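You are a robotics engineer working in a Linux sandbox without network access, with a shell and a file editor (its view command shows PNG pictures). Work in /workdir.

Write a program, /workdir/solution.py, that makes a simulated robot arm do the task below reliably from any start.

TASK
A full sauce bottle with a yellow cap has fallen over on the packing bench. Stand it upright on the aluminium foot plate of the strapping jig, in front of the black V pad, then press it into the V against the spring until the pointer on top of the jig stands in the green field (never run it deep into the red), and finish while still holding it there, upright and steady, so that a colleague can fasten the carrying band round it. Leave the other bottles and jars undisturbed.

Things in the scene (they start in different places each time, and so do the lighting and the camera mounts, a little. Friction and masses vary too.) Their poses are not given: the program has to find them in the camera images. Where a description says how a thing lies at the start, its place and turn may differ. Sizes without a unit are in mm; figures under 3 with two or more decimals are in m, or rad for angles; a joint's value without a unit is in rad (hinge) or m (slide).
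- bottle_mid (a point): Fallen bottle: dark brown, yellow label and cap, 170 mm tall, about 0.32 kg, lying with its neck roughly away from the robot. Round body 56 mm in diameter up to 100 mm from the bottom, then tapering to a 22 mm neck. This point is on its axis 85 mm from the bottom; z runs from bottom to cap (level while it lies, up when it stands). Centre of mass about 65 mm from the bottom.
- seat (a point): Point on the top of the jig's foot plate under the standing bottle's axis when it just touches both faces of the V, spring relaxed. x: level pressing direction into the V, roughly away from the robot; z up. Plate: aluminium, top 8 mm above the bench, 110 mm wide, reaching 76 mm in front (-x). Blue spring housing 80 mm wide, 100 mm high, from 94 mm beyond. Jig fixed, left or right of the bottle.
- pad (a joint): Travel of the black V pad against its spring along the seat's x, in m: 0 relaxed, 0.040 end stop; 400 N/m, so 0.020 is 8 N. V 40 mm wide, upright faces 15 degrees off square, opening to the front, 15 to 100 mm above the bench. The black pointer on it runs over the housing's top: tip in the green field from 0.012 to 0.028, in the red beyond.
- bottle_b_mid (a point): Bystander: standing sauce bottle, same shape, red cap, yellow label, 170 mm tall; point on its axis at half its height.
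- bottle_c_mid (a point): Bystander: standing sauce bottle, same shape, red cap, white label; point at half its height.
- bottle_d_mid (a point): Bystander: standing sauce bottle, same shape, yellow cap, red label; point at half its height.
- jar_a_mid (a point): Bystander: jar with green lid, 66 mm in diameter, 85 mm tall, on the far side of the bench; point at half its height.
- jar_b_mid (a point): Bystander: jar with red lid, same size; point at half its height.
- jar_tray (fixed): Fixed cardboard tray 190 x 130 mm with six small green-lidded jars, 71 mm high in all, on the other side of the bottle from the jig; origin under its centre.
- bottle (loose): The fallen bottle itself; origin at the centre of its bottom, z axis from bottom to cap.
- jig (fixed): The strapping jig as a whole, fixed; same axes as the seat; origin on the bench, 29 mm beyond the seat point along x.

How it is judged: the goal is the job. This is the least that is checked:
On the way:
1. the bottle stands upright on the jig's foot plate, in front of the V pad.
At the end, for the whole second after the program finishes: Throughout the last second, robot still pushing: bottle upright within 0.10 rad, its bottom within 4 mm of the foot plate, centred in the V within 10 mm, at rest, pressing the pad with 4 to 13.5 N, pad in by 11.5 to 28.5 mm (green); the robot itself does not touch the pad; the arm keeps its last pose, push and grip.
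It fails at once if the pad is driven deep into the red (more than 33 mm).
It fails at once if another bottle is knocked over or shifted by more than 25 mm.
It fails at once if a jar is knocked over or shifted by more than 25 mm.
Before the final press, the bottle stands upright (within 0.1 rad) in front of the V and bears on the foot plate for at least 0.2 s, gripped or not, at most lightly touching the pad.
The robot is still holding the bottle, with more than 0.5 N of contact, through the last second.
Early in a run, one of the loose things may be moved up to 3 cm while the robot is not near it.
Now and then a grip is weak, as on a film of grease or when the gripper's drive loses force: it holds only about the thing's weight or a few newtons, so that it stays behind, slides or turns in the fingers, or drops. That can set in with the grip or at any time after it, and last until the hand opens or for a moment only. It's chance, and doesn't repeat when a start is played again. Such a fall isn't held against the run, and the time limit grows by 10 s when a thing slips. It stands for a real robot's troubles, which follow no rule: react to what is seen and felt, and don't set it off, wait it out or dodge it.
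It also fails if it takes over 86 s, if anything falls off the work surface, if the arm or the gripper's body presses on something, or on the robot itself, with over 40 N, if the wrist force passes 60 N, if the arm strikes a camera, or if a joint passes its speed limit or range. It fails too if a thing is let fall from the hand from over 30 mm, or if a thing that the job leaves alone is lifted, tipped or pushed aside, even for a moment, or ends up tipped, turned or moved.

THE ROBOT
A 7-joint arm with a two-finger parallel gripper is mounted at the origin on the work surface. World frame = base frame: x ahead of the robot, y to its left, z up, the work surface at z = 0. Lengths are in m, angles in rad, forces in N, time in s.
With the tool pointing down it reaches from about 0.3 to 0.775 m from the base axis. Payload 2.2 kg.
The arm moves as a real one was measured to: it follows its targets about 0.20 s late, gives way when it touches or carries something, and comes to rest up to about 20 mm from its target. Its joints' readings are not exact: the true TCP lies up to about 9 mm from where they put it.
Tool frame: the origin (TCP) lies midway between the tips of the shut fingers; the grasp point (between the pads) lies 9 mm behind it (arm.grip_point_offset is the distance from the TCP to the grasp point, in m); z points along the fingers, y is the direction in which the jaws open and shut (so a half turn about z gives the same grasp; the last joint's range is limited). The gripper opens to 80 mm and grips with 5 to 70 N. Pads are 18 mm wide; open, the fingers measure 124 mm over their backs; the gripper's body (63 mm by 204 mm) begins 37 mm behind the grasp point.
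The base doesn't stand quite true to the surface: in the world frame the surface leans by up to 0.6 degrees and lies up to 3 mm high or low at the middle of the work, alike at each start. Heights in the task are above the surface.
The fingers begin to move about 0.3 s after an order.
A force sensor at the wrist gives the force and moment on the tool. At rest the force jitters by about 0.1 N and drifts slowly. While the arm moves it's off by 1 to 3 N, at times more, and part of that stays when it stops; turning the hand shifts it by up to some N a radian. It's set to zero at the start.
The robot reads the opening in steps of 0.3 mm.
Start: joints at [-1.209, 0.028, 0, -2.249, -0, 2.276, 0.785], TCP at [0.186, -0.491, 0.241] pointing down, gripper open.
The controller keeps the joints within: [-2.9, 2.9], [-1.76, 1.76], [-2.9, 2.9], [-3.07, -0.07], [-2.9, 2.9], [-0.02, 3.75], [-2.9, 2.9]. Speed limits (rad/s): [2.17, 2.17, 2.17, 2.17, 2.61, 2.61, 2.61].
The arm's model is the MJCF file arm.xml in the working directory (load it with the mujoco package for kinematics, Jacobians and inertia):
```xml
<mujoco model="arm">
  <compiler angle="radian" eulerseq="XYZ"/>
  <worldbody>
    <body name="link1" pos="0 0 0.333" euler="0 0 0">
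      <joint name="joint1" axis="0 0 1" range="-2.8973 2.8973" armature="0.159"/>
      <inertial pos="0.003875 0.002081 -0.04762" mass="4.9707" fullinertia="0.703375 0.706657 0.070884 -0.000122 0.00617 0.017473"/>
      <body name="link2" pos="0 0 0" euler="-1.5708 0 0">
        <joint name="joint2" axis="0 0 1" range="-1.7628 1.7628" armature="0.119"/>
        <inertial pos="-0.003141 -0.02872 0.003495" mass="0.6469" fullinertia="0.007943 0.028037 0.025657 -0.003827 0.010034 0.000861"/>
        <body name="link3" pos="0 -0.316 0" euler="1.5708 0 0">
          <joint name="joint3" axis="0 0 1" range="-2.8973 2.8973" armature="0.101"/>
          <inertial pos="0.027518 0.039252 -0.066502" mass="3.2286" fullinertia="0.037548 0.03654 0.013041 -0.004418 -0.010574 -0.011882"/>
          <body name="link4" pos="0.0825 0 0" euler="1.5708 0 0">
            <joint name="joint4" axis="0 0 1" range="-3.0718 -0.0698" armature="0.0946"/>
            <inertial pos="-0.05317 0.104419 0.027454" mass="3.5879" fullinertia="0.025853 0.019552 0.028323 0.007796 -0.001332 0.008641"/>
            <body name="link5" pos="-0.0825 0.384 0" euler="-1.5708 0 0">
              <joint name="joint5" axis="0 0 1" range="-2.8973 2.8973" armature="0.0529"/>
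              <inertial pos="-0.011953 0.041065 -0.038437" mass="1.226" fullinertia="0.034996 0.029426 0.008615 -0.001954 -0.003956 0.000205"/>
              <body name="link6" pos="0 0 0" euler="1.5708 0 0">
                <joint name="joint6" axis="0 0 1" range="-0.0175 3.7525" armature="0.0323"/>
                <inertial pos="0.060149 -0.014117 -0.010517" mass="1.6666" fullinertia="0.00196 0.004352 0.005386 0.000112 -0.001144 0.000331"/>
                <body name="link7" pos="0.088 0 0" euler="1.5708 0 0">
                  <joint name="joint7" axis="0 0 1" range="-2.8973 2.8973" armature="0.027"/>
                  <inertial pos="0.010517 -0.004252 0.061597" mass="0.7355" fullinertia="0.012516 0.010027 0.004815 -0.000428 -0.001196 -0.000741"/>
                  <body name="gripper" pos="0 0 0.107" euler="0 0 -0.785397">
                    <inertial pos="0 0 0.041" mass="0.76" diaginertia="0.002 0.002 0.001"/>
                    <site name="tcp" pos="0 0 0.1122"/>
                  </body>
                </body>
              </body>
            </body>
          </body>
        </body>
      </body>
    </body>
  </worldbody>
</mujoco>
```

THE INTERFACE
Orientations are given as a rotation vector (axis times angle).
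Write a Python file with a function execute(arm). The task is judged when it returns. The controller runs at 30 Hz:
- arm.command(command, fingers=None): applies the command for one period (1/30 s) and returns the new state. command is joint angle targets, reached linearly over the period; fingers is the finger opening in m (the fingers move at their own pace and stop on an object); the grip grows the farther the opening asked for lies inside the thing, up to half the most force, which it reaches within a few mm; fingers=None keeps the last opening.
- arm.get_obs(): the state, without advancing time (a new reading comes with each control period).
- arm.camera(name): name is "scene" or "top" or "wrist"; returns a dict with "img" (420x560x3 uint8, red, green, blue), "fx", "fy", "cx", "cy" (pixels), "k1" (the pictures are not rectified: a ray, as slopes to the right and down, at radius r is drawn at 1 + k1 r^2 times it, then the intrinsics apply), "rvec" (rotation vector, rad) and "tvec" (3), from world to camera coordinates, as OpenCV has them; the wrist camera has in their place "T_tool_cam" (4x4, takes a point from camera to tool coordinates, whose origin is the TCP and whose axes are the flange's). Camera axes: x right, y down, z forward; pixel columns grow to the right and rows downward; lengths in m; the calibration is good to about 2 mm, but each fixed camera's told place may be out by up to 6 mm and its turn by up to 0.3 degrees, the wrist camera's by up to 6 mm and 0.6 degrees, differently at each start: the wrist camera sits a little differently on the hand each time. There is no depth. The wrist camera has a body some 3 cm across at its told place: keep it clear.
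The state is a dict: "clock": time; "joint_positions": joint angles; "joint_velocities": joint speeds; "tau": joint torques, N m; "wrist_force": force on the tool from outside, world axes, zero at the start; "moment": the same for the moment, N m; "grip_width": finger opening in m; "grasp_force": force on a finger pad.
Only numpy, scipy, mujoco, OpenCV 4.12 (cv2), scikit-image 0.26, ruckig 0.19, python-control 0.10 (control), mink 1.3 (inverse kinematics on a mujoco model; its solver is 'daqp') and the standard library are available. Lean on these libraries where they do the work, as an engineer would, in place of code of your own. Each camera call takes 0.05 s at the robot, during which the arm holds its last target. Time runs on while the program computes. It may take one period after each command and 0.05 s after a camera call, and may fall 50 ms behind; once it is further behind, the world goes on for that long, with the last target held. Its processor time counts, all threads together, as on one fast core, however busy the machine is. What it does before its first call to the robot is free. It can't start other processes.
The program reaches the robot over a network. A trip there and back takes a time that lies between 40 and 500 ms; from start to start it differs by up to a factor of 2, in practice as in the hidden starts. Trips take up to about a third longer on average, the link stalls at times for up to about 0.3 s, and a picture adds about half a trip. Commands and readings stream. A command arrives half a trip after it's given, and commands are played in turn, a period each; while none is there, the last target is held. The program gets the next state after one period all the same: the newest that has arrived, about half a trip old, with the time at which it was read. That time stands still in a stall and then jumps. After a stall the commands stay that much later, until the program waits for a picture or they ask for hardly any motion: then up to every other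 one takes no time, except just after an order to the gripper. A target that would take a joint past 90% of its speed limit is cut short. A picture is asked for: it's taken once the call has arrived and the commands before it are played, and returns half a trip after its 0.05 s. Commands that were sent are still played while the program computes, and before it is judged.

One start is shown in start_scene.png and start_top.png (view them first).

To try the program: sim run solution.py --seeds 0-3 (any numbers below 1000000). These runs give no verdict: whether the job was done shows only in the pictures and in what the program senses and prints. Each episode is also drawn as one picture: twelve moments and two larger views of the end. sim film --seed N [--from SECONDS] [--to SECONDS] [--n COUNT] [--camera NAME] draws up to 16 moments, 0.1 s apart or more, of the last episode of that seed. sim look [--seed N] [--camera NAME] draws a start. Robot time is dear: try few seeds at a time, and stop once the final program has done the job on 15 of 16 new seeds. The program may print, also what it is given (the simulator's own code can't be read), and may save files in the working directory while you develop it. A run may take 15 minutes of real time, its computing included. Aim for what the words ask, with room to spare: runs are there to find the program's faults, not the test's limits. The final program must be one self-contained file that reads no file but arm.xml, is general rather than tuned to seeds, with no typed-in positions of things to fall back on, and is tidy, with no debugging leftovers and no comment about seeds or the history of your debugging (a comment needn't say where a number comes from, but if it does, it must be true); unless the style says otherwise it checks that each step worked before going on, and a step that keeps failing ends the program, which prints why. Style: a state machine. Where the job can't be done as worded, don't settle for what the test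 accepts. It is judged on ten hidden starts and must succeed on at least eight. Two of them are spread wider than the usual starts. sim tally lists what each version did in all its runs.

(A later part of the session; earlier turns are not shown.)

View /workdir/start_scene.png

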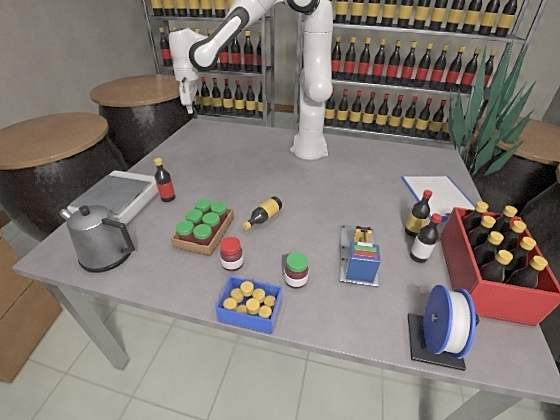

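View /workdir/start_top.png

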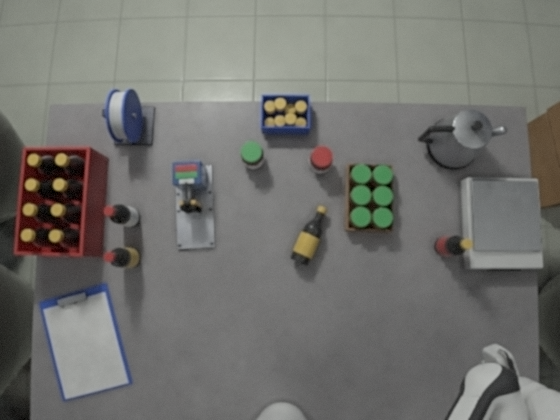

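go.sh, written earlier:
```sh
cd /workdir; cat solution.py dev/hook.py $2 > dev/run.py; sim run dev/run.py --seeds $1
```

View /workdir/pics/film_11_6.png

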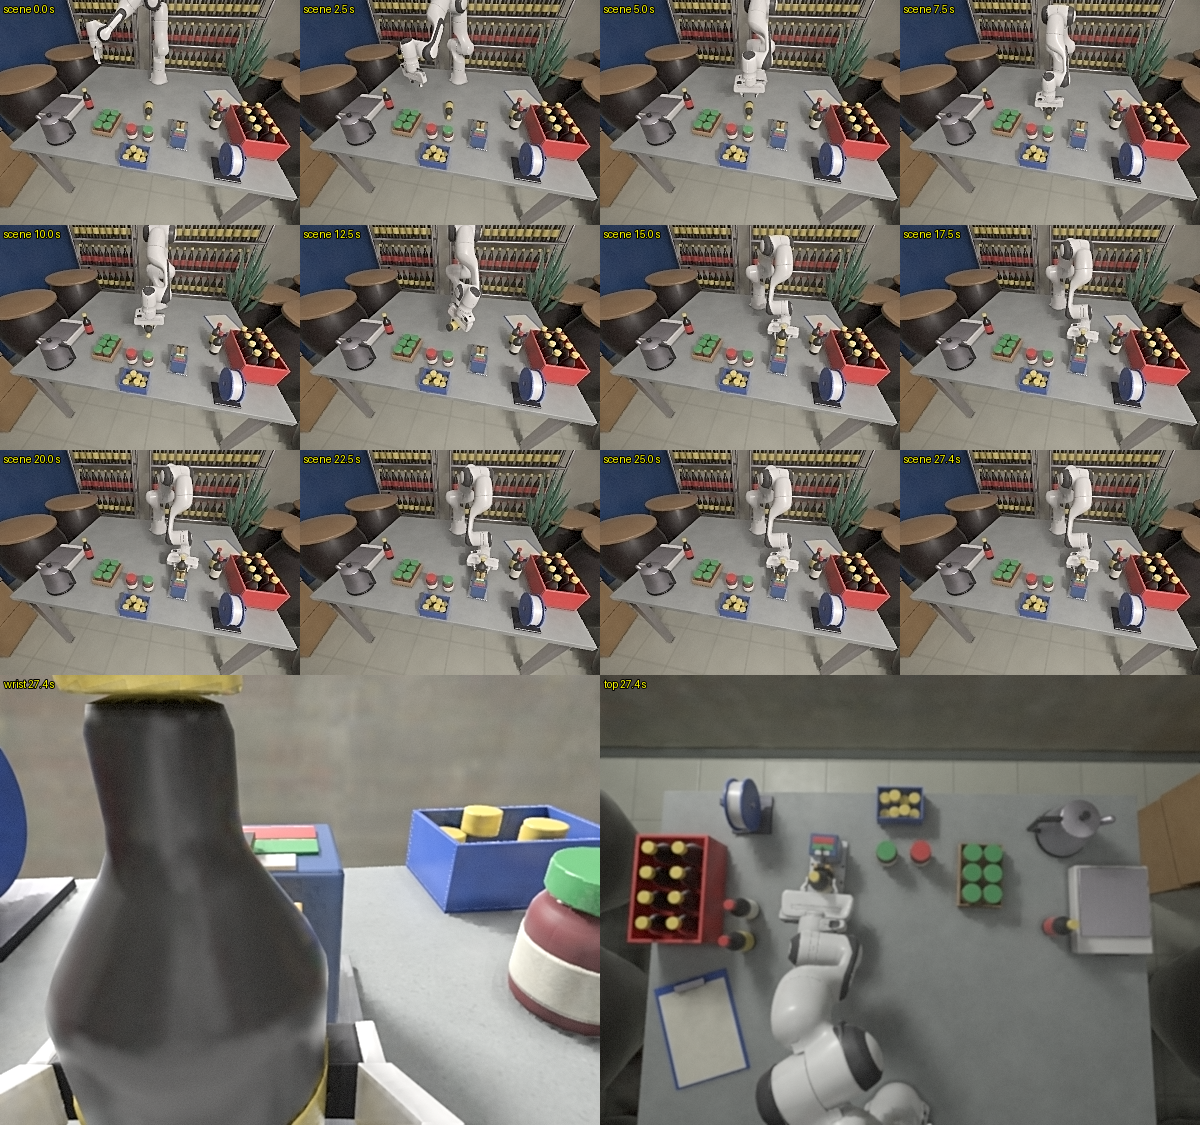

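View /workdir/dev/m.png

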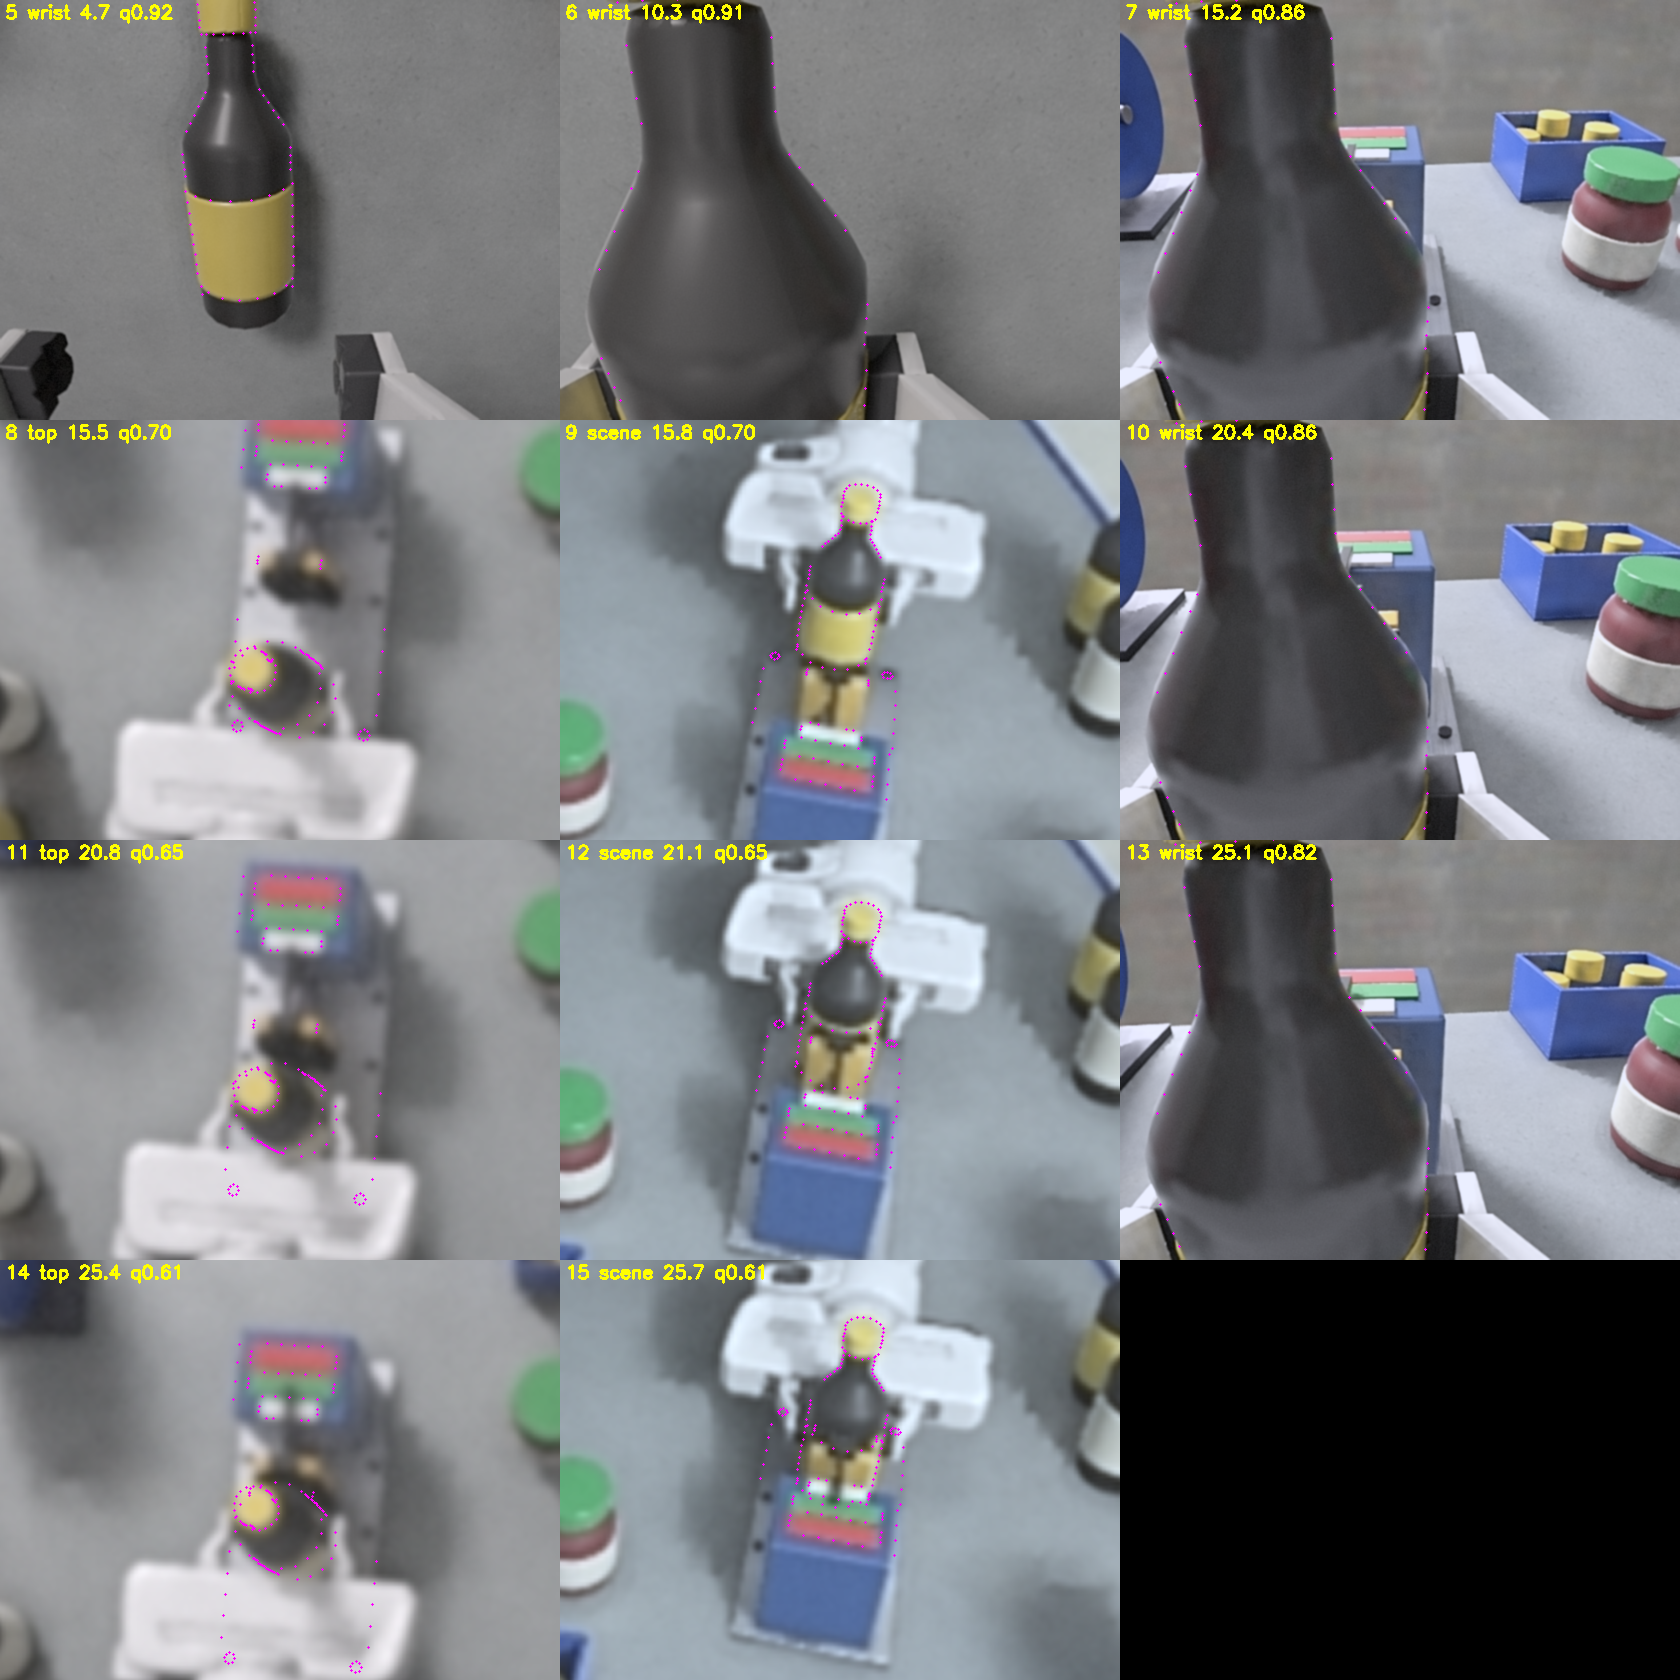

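```bash
cd /workdir; sh dev/go.sh 5,14,25,20 2>&1 | cut -c1-230
```

```text
seed 5: ran (12.69 s, 1.36 s of it while the program computed)
  peaks (forces smoothed over 0.04 s; joint_speed as a share of its limit): {'wrist_N': 3.9, 'joint_speed': 0.6}
  printed:
      0.0 s  SURVEY
      0.9 s  APPROACH  | grip [68.0, 7.0, 104.7] off [0.0, 0.0, 0.0] err [0.0, -0.0, 0.0] F [-0.0, -0.0, 0.0] w 80.5 gf 0 Q [0.5, 0.27, 0.27, 0.36]
      3.5 s  INSPECT  | grip [54.0, 7.0, 104.7] off [0.0, 0.0, 0.0] err [1.2, 3.2, 0.4] F [-0.4, -0.7, -0.2] w 74.0 gf 0 Q []
      4.8 s  GRASP  | grip [68.0, 7.0, 104.7] off [-5.3, 9.9, 0.8] err [1.2, 3.2, 0.4] F [-0.3, -1.0, -0.0] w 74.0 gf 0 Q [0.43, 0.49, 0.98, 0.98]
      8.5 s  LIFT  | grip [68.0, 7.0, 104.7] off [-5.3, 9.9, 0.8] err [1.1, -0.5, 1.0] F [-0.4, -1.4, 0.1] w 55.5 gf 35 Q []
     10.6 s  TURN  | grip [69.3, 4.7, 146.1] off [-5.3, 9.9, 0.8] err [1.6, -0.8, 1.6] F [-0.3, -1.2, -3.2] w 55.2 gf 35 Q [0.89]
     10.6 s  TURN failed: there is no clear path
     10.6 s  TURN  | grip [69.3, 4.7, 146.1] off [-5.3, 9.9, 0.8] err [1.6, -0.8, 1.6] F [-0.3, -1.2, -3.2] w 55.2 gf 35 jig [-75.4, 273.0, 20.1] sw -21 Q []
     10.6 s  TURN failed: there is no clear path
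     10.6 s  TURN  | grip [69.3, 4.7, 146.1] off [-5.3, 9.9, 0.8] err [1.6, -0.8, 1.6] F [-0.3, -1.2, -3.2] w 55.2 gf 35 jig [-75.4, 273.0, 20.1] sw -21 Q []
     10.6 s  giving up: TURN keeps failing: there is no clear path
    dev/r_615_-303.pkl delay 0.40828571428571436
seed 14: ran (50.44 s, 1.15 s of it while the program computed)
  peaks (forces smoothed over 0.04 s; joint_speed as a share of its limit): {'wrist_N': 8.61, 'joint_speed': 0.63}
  printed:
      0.0 s  SURVEY
      1.3 s  APPROACH  | grip [68.0, 7.0, 104.7] off [0.0, 0.0, 0.0] err [0.0, 0.0, 0.0] F [0.2, 0.0, -0.1] w 80.5 gf 0 Q [0.43, 0.22, 0.23, 0.26]
      4.0 s  INSPECT  | grip [68.0, 7.0, 104.7] off [0.0, 0.0, 0.0] err [1.1, 1.4, 0.3] F [0.2, 0.7, 0.1] w 74.0 gf 0 Q []
      5.7 s  GRASP  | grip [68.0, 7.0, 104.7] off [-5.9, 7.0, -0.7] err [1.0, 1.5, 0.3] F [0.3, 0.3, -0.1] w 74.0 gf 0 Q [0.23, 0.26, 0.97, 0.97]
      9.4 s  LIFT  | grip [68.0, 7.0, 104.7] off [-5.9, 7.0, -0.7] err [1.6, -0.0, 1.0] F [-0.3, -0.3, 0.7] w 55.5 gf 35 Q []
     11.9 s  TURN  | grip [69.5, 8.9, 128.9] off [-5.9, 7.0, -0.7] err [1.8, -0.9, -0.1] F [0.3, 0.3, -4.0] w 55.5 gf 35 Q [0.97]
     17.9 s  ALIGN  | grip [69.5, 8.9, 128.9] off [-5.9, 7.0, -0.7] err [-0.1, -0.5, 1.6] F [0.3, 0.1, -3.2] w 55.5 gf 35 jig [1.9, 350.5, 19.6] sw 0 Q []
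     19.6 s  SET_DOWN  | grip [69.8, 9.2, 124.7] off [-3.5, 4.1, -2.3] err [-0.1, -0.6, 1.3] F [0.6, 0.1, -3.3] w 55.5 gf 35 jig [-39.9, -3.5, 34.6] sw 0 Q [0.42, 0.21, 0.21, 0.25]
     23.1 s  CHECK_STANDING  | grip [69.8, 9.2, 124.7] off [-3.5, 4.1, -2.3] err [-0.1, 1.3, 1.1] F [-0.2, 0.6, 0.4] w 55.5 gf 35 jig [-39.9, -3.5, 34.6] sw 0 Q []
     24.6 s  PRESS  | grip [69.6, 8.8, 128.2] off [-2.8, 5.1, -2.9] err [-0.1, 1.3, 1.1] F [-0.3, 0.5, 0.4] w 55.5 gf 35 jig [-14.6, 2.5, 0.8] sw 0 Q [0.91, 0.66]
     28.5 s  VERIFY  | grip [69.6, 8.8, 128.2] off [-2.8, 5.1, -2.9] err [1.6, 3.4, 2.0] F [-8.2, -0.2, 0.5] w 55.0 gf 35 jig [-14.6, 2.5, 0.8] sw 0 Q []
     30.2 s  pad in by 20.6 mm (pointer [18.5 20. ], bottle 22.2), push 8.5 N, support 3.7 N, 1.9 mm off centre, 1.8 mm up, tilt 0.024 rad
     30.2 s  the bottle has moved in the fingers
     30.2 s  BACK_OFF  | grip [70.7, 14.6, 147.0] off [-0.1, 5.9, -2.4] err [1.6, 3.4, 2.0] F [-8.0, -0.1, 0.5] w 55.0 gf 35 jig [22.2, 1.9, 1.8] sw 0 Q [0.84, 0.6]
     32.5 s  RELEASE  | grip [70.7, 14.6, 147.0] off [-0.1, 5.9, -2.4] err [1.6, 0.1, 1.3] F [1.5, 0.0, 0.0] w 55.0 gf 35 jig [-15.0, -0.0, 0.0] sw 0 Q []
     35.5 s  APPROACH  | grip [70.7, 14.6, 147.0] off [-0.1, 5.9, -2.4] err [-0.4, -1.1, 0.9] F [0.6, -0.2, 0.5] w 74.0 gf 0 jig [-15.0, -0.0, 0.0] sw 0 Q []
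     37.3 s  INSPECT  | grip [68.0, 7.0, 104.7] off [-0.1, 5.9, -2.4] err [1.1, -1.0, 0.0] F [0.6, 0.1, 0.5] w 74.0 gf 0 jig [-15.0, -0.0, 0.0] sw 0 Q []
     37.8 s  GRASP  | grip [68.0, 7.0, 104.7] off [0.6, 2.6, -2.1] err [1.2, -1.1, 0.1] F [0.6, 0.0, 0.4] w 74.0 gf 0 jig [-15.0, -0.0, 0.0] sw 0 Q [0.85, 0.85, 0.85, 0.85]
     41.7 s  CHECK_STANDING  | grip [68.0, 7.0, 104.7] off [0.6, 2.6, -2.1] err [0.9, 0.3, 0.2] F [0.4, -0.2, 0.9] w 55.2 gf 35 jig [-15.0, -0.0, 0.0] sw 0 Q []
     43.4 s  PRESS  | grip [67.3, 8.4, 134.1] off [-0.7, 6.1, -1.9] err [0.9, 0.2, 0.3] F [0.5, -0.4, 0.5] w 55.2 gf 35 jig [-14.4, 4.1, 1.4] sw 0 Q [0.81, 0.67]
     47.2 s  VERIFY  | grip [67.3, 8.4, 134.1] off [-0.7, 6.1, -1.9] err [2.7, 0.8, 1.7] F [-6.3, -1.2, 0.3] w 55.0 gf 35 jig [-14.4, 4.1, 1.4] sw 0 Q []
     48.9 s  pad in by 18.3 mm (pointer [13.5 18.5], bottle 18.8), push 7.2 N, support 3.0 N, 0.3 mm off centre, 0.8 mm up, tilt 0.030 rad
     48.9 s  done: the bottle is held in the V with the pointer in the green field
    dev/r_593_-247.pkl delay 0.5095714285714286
seed 25: ran (28.93 s, 0.9 s of it while the program computed)
  peaks (forces smoothed over 0.04 s; joint_speed as a share of its limit): {'wrist_N': 8.91, 'joint_speed': 0.6}
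  printed:
      0.0 s  SURVEY
      0.9 s  APPROACH  | grip [68.0, 7.0, 104.7] off [0.0, 0.0, 0.0] err [0.0, -0.0, 0.0] F [0.0, -0.0, -0.1] w 80.5 gf 0 Q [0.76, 0.26, 0.27, 0.35]
      5.2 s  INSPECT  | grip [68.0, 7.0, 104.7] off [0.0, 0.0, 0.0] err [-0.9, -0.4, 0.4] F [0.0, -0.1, 0.2] w 74.0 gf 0 Q []
      6.3 s  GRASP  | grip [68.0, 7.0, 104.7] off [-10.7, 4.7, -0.3] err [-0.8, -0.4, 0.4] F [0.1, -0.0, 0.1] w 74.0 gf 0 Q [0.26, 0.33, 0.9, 0.91]
      9.9 s  LIFT  | grip [68.0, 7.0, 104.7] off [-10.7, 4.7, -0.3] err [0.8, -0.9, 0.7] F [0.2, -0.1, -0.1] w 55.0 gf 35 Q []
     12.0 s  TURN  | grip [68.9, 9.5, 133.0] off [-10.7, 4.7, -0.3] err [1.3, -0.9, 1.4] F [0.3, -0.0, -3.5] w 55.0 gf 35 Q [0.92]
     16.5 s  ALIGN  | grip [68.9, 9.5, 133.0] off [-10.7, 4.7, -0.3] err [-0.5, -2.0, -2.9] F [0.2, 0.0, -3.3] w 55.0 gf 35 jig [-112.8, -239.2, 20.1] sw 18 Q []
     17.8 s  SET_DOWN  | grip [69.3, 10.3, 122.0] off [-8.0, -1.4, -7.4] err [-0.4, -2.0, -2.9] F [0.2, -0.1, -3.4] w 55.0 gf 35 jig [-39.1, -8.0, 24.8] sw 18 Q [0.79, 0.27, 0.28, 0.35]
     21.6 s  CHECK_STANDING  | grip [69.3, 10.3, 122.0] off [-8.0, -1.4, -7.4] err [0.6, -1.1, 3.7] F [-0.7, -0.2, 1.7] w 55.0 gf 35 jig [-39.1, -8.0, 24.8] sw 18 Q []
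     22.8 s  PRESS  | grip [69.3, 10.8, 116.7] off [-7.0, -1.3, -9.4] err [0.6, -1.1, 3.7] F [-0.7, -0.3, 1.8] w 55.0 gf 35 jig [-13.8, -0.6, 1.7] sw 18 Q [0.85, 0.67]
     26.3 s  VERIFY  | grip [69.3, 10.8, 116.7] off [-7.0, -1.3, -9.4] err [1.3, -0.6, 4.2] F [-8.7, 0.3, 1.4] w 55.0 gf 35 jig [-13.8, -0.6, 1.7] sw 18 Q []
     27.4 s  pad in by 20.8 mm (pointer [18.5 19.5], bottle 22.4), push 8.9 N, support 4.8 N, 1.2 mm off centre, 2.4 mm up, tilt 0.019 rad
     27.4 s  done: the bottle is held in the V with the pointer in the green field
    dev/r_578_307.pkl delay 0.39642857142857146
seed 20: ran (28.92 s, 0.93 s of it while the program computed)
  peaks (forces smoothed over 0.04 s; joint_speed as a share of its limit): {'wrist_N': 10.43, 'joint_speed': 0.63}
  printed:
      0.0 s  SURVEY
      1.1 s  APPROACH  | grip [68.0, 7.0, 104.7] off [0.0, 0.0, 0.0] err [0.0, -0.0, 0.0] F [0.1, 0.0, 0.1] w 80.5 gf 0 Q [0.21, 0.38, 0.39, 0.43]
      3.9 s  INSPECT  | grip [54.0, 7.0, 104.7] off [0.0, 0.0, 0.0] err [1.2, 0.9, 0.0] F [-1.5, -1.2, 0.4] w 74.0 gf 0 Q []
      5.3 s  GRASP  | grip [54.0, 7.0, 104.7] off [-3.6, 0.8, -0.9] err [1.2, 0.9, 0.0] F [-1.4, -1.2, 0.3] w 74.0 gf 0 Q [0.44, 0.0, 0.97, 0.97]
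      9.0 s  LIFT  | grip [54.0, 7.0, 104.7] off [-3.6, 0.8, -0.9] err [-1.8, -0.4, -0.2] F [-1.6, -0.9, 0.6] w 55.5 gf 35 Q []
     11.2 s  TURN  | grip [51.9, 9.3, 124.8] off [-3.6, 0.8, -0.9] err [1.9, -0.6, 1.1] F [-1.5, -1.1, -3.3] w 55.5 gf 35 Q [0.96]
     16.0 s  ALIGN  | grip [51.9, 9.3, 124.8] off [-3.6, 0.8, -0.9] err [-0.3, -0.0, -3.4] F [-0.7, -1.8, -6.6] w 55.5 gf 35 jig [-50.9, 144.0, 20.3] sw 0 Q []
     17.5 s  SET_DOWN  | grip [51.2, 11.0, 123.8] off [-1.3, -4.1, -3.0] err [-0.2, -0.1, -3.3] F [-0.7, -1.9, -6.5] w 55.5 gf 35 jig [-40.4, -5.2, 30.6] sw 0 Q [0.21, 0.36, 0.36, 0.41]
     20.9 s  CHECK_STANDING  | grip [51.2, 11.0, 123.8] off [-1.3, -4.1, -3.0] err [-0.6, 1.2, 2.3] F [-2.1, -1.6, -1.2] w 55.5 gf 35 jig [-40.4, -5.2, 30.6] sw 0 Q []
     22.2 s  PRESS  | grip [51.5, 11.1, 119.2] off [-0.7, -3.7, -3.7] err [-0.6, 1.2, 2.3] F [-2.2, -1.7, -1.2] w 55.5 gf 35 jig [-15.5, 1.7, 1.3] sw 0 Q [0.97, 0.7]
     26.0 s  VERIFY  | grip [51.5, 11.1, 119.2] off [-0.7, -3.7, -3.7] err [-1.2, 0.1, 2.6] F [-11.0, -1.4, -1.5] w 55.5 gf 35 jig [-15.5, 1.7, 1.3] sw 0 Q []
     27.4 s  pad in by 21.9 mm (pointer [20.5 21. ], bottle 22.8), push 10.3 N, support 5.1 N, -0.5 mm off centre, 2.0 mm up, tilt 0.010 rad
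     27.4 s  done: the bottle is held in the V with the pointer in the green field
    dev/r_557_-188.pkl delay 0.45
seed 5 drawn, picture: /workdir/pics/film_15_5.png
seed 14 drawn, picture: /workdir/pics/film_15_14.png
seed 20 drawn, picture: /workdir/pics/film_15_20.png
seed 25 drawn, picture: /workdir/pics/film_15_25.png
4 run
```

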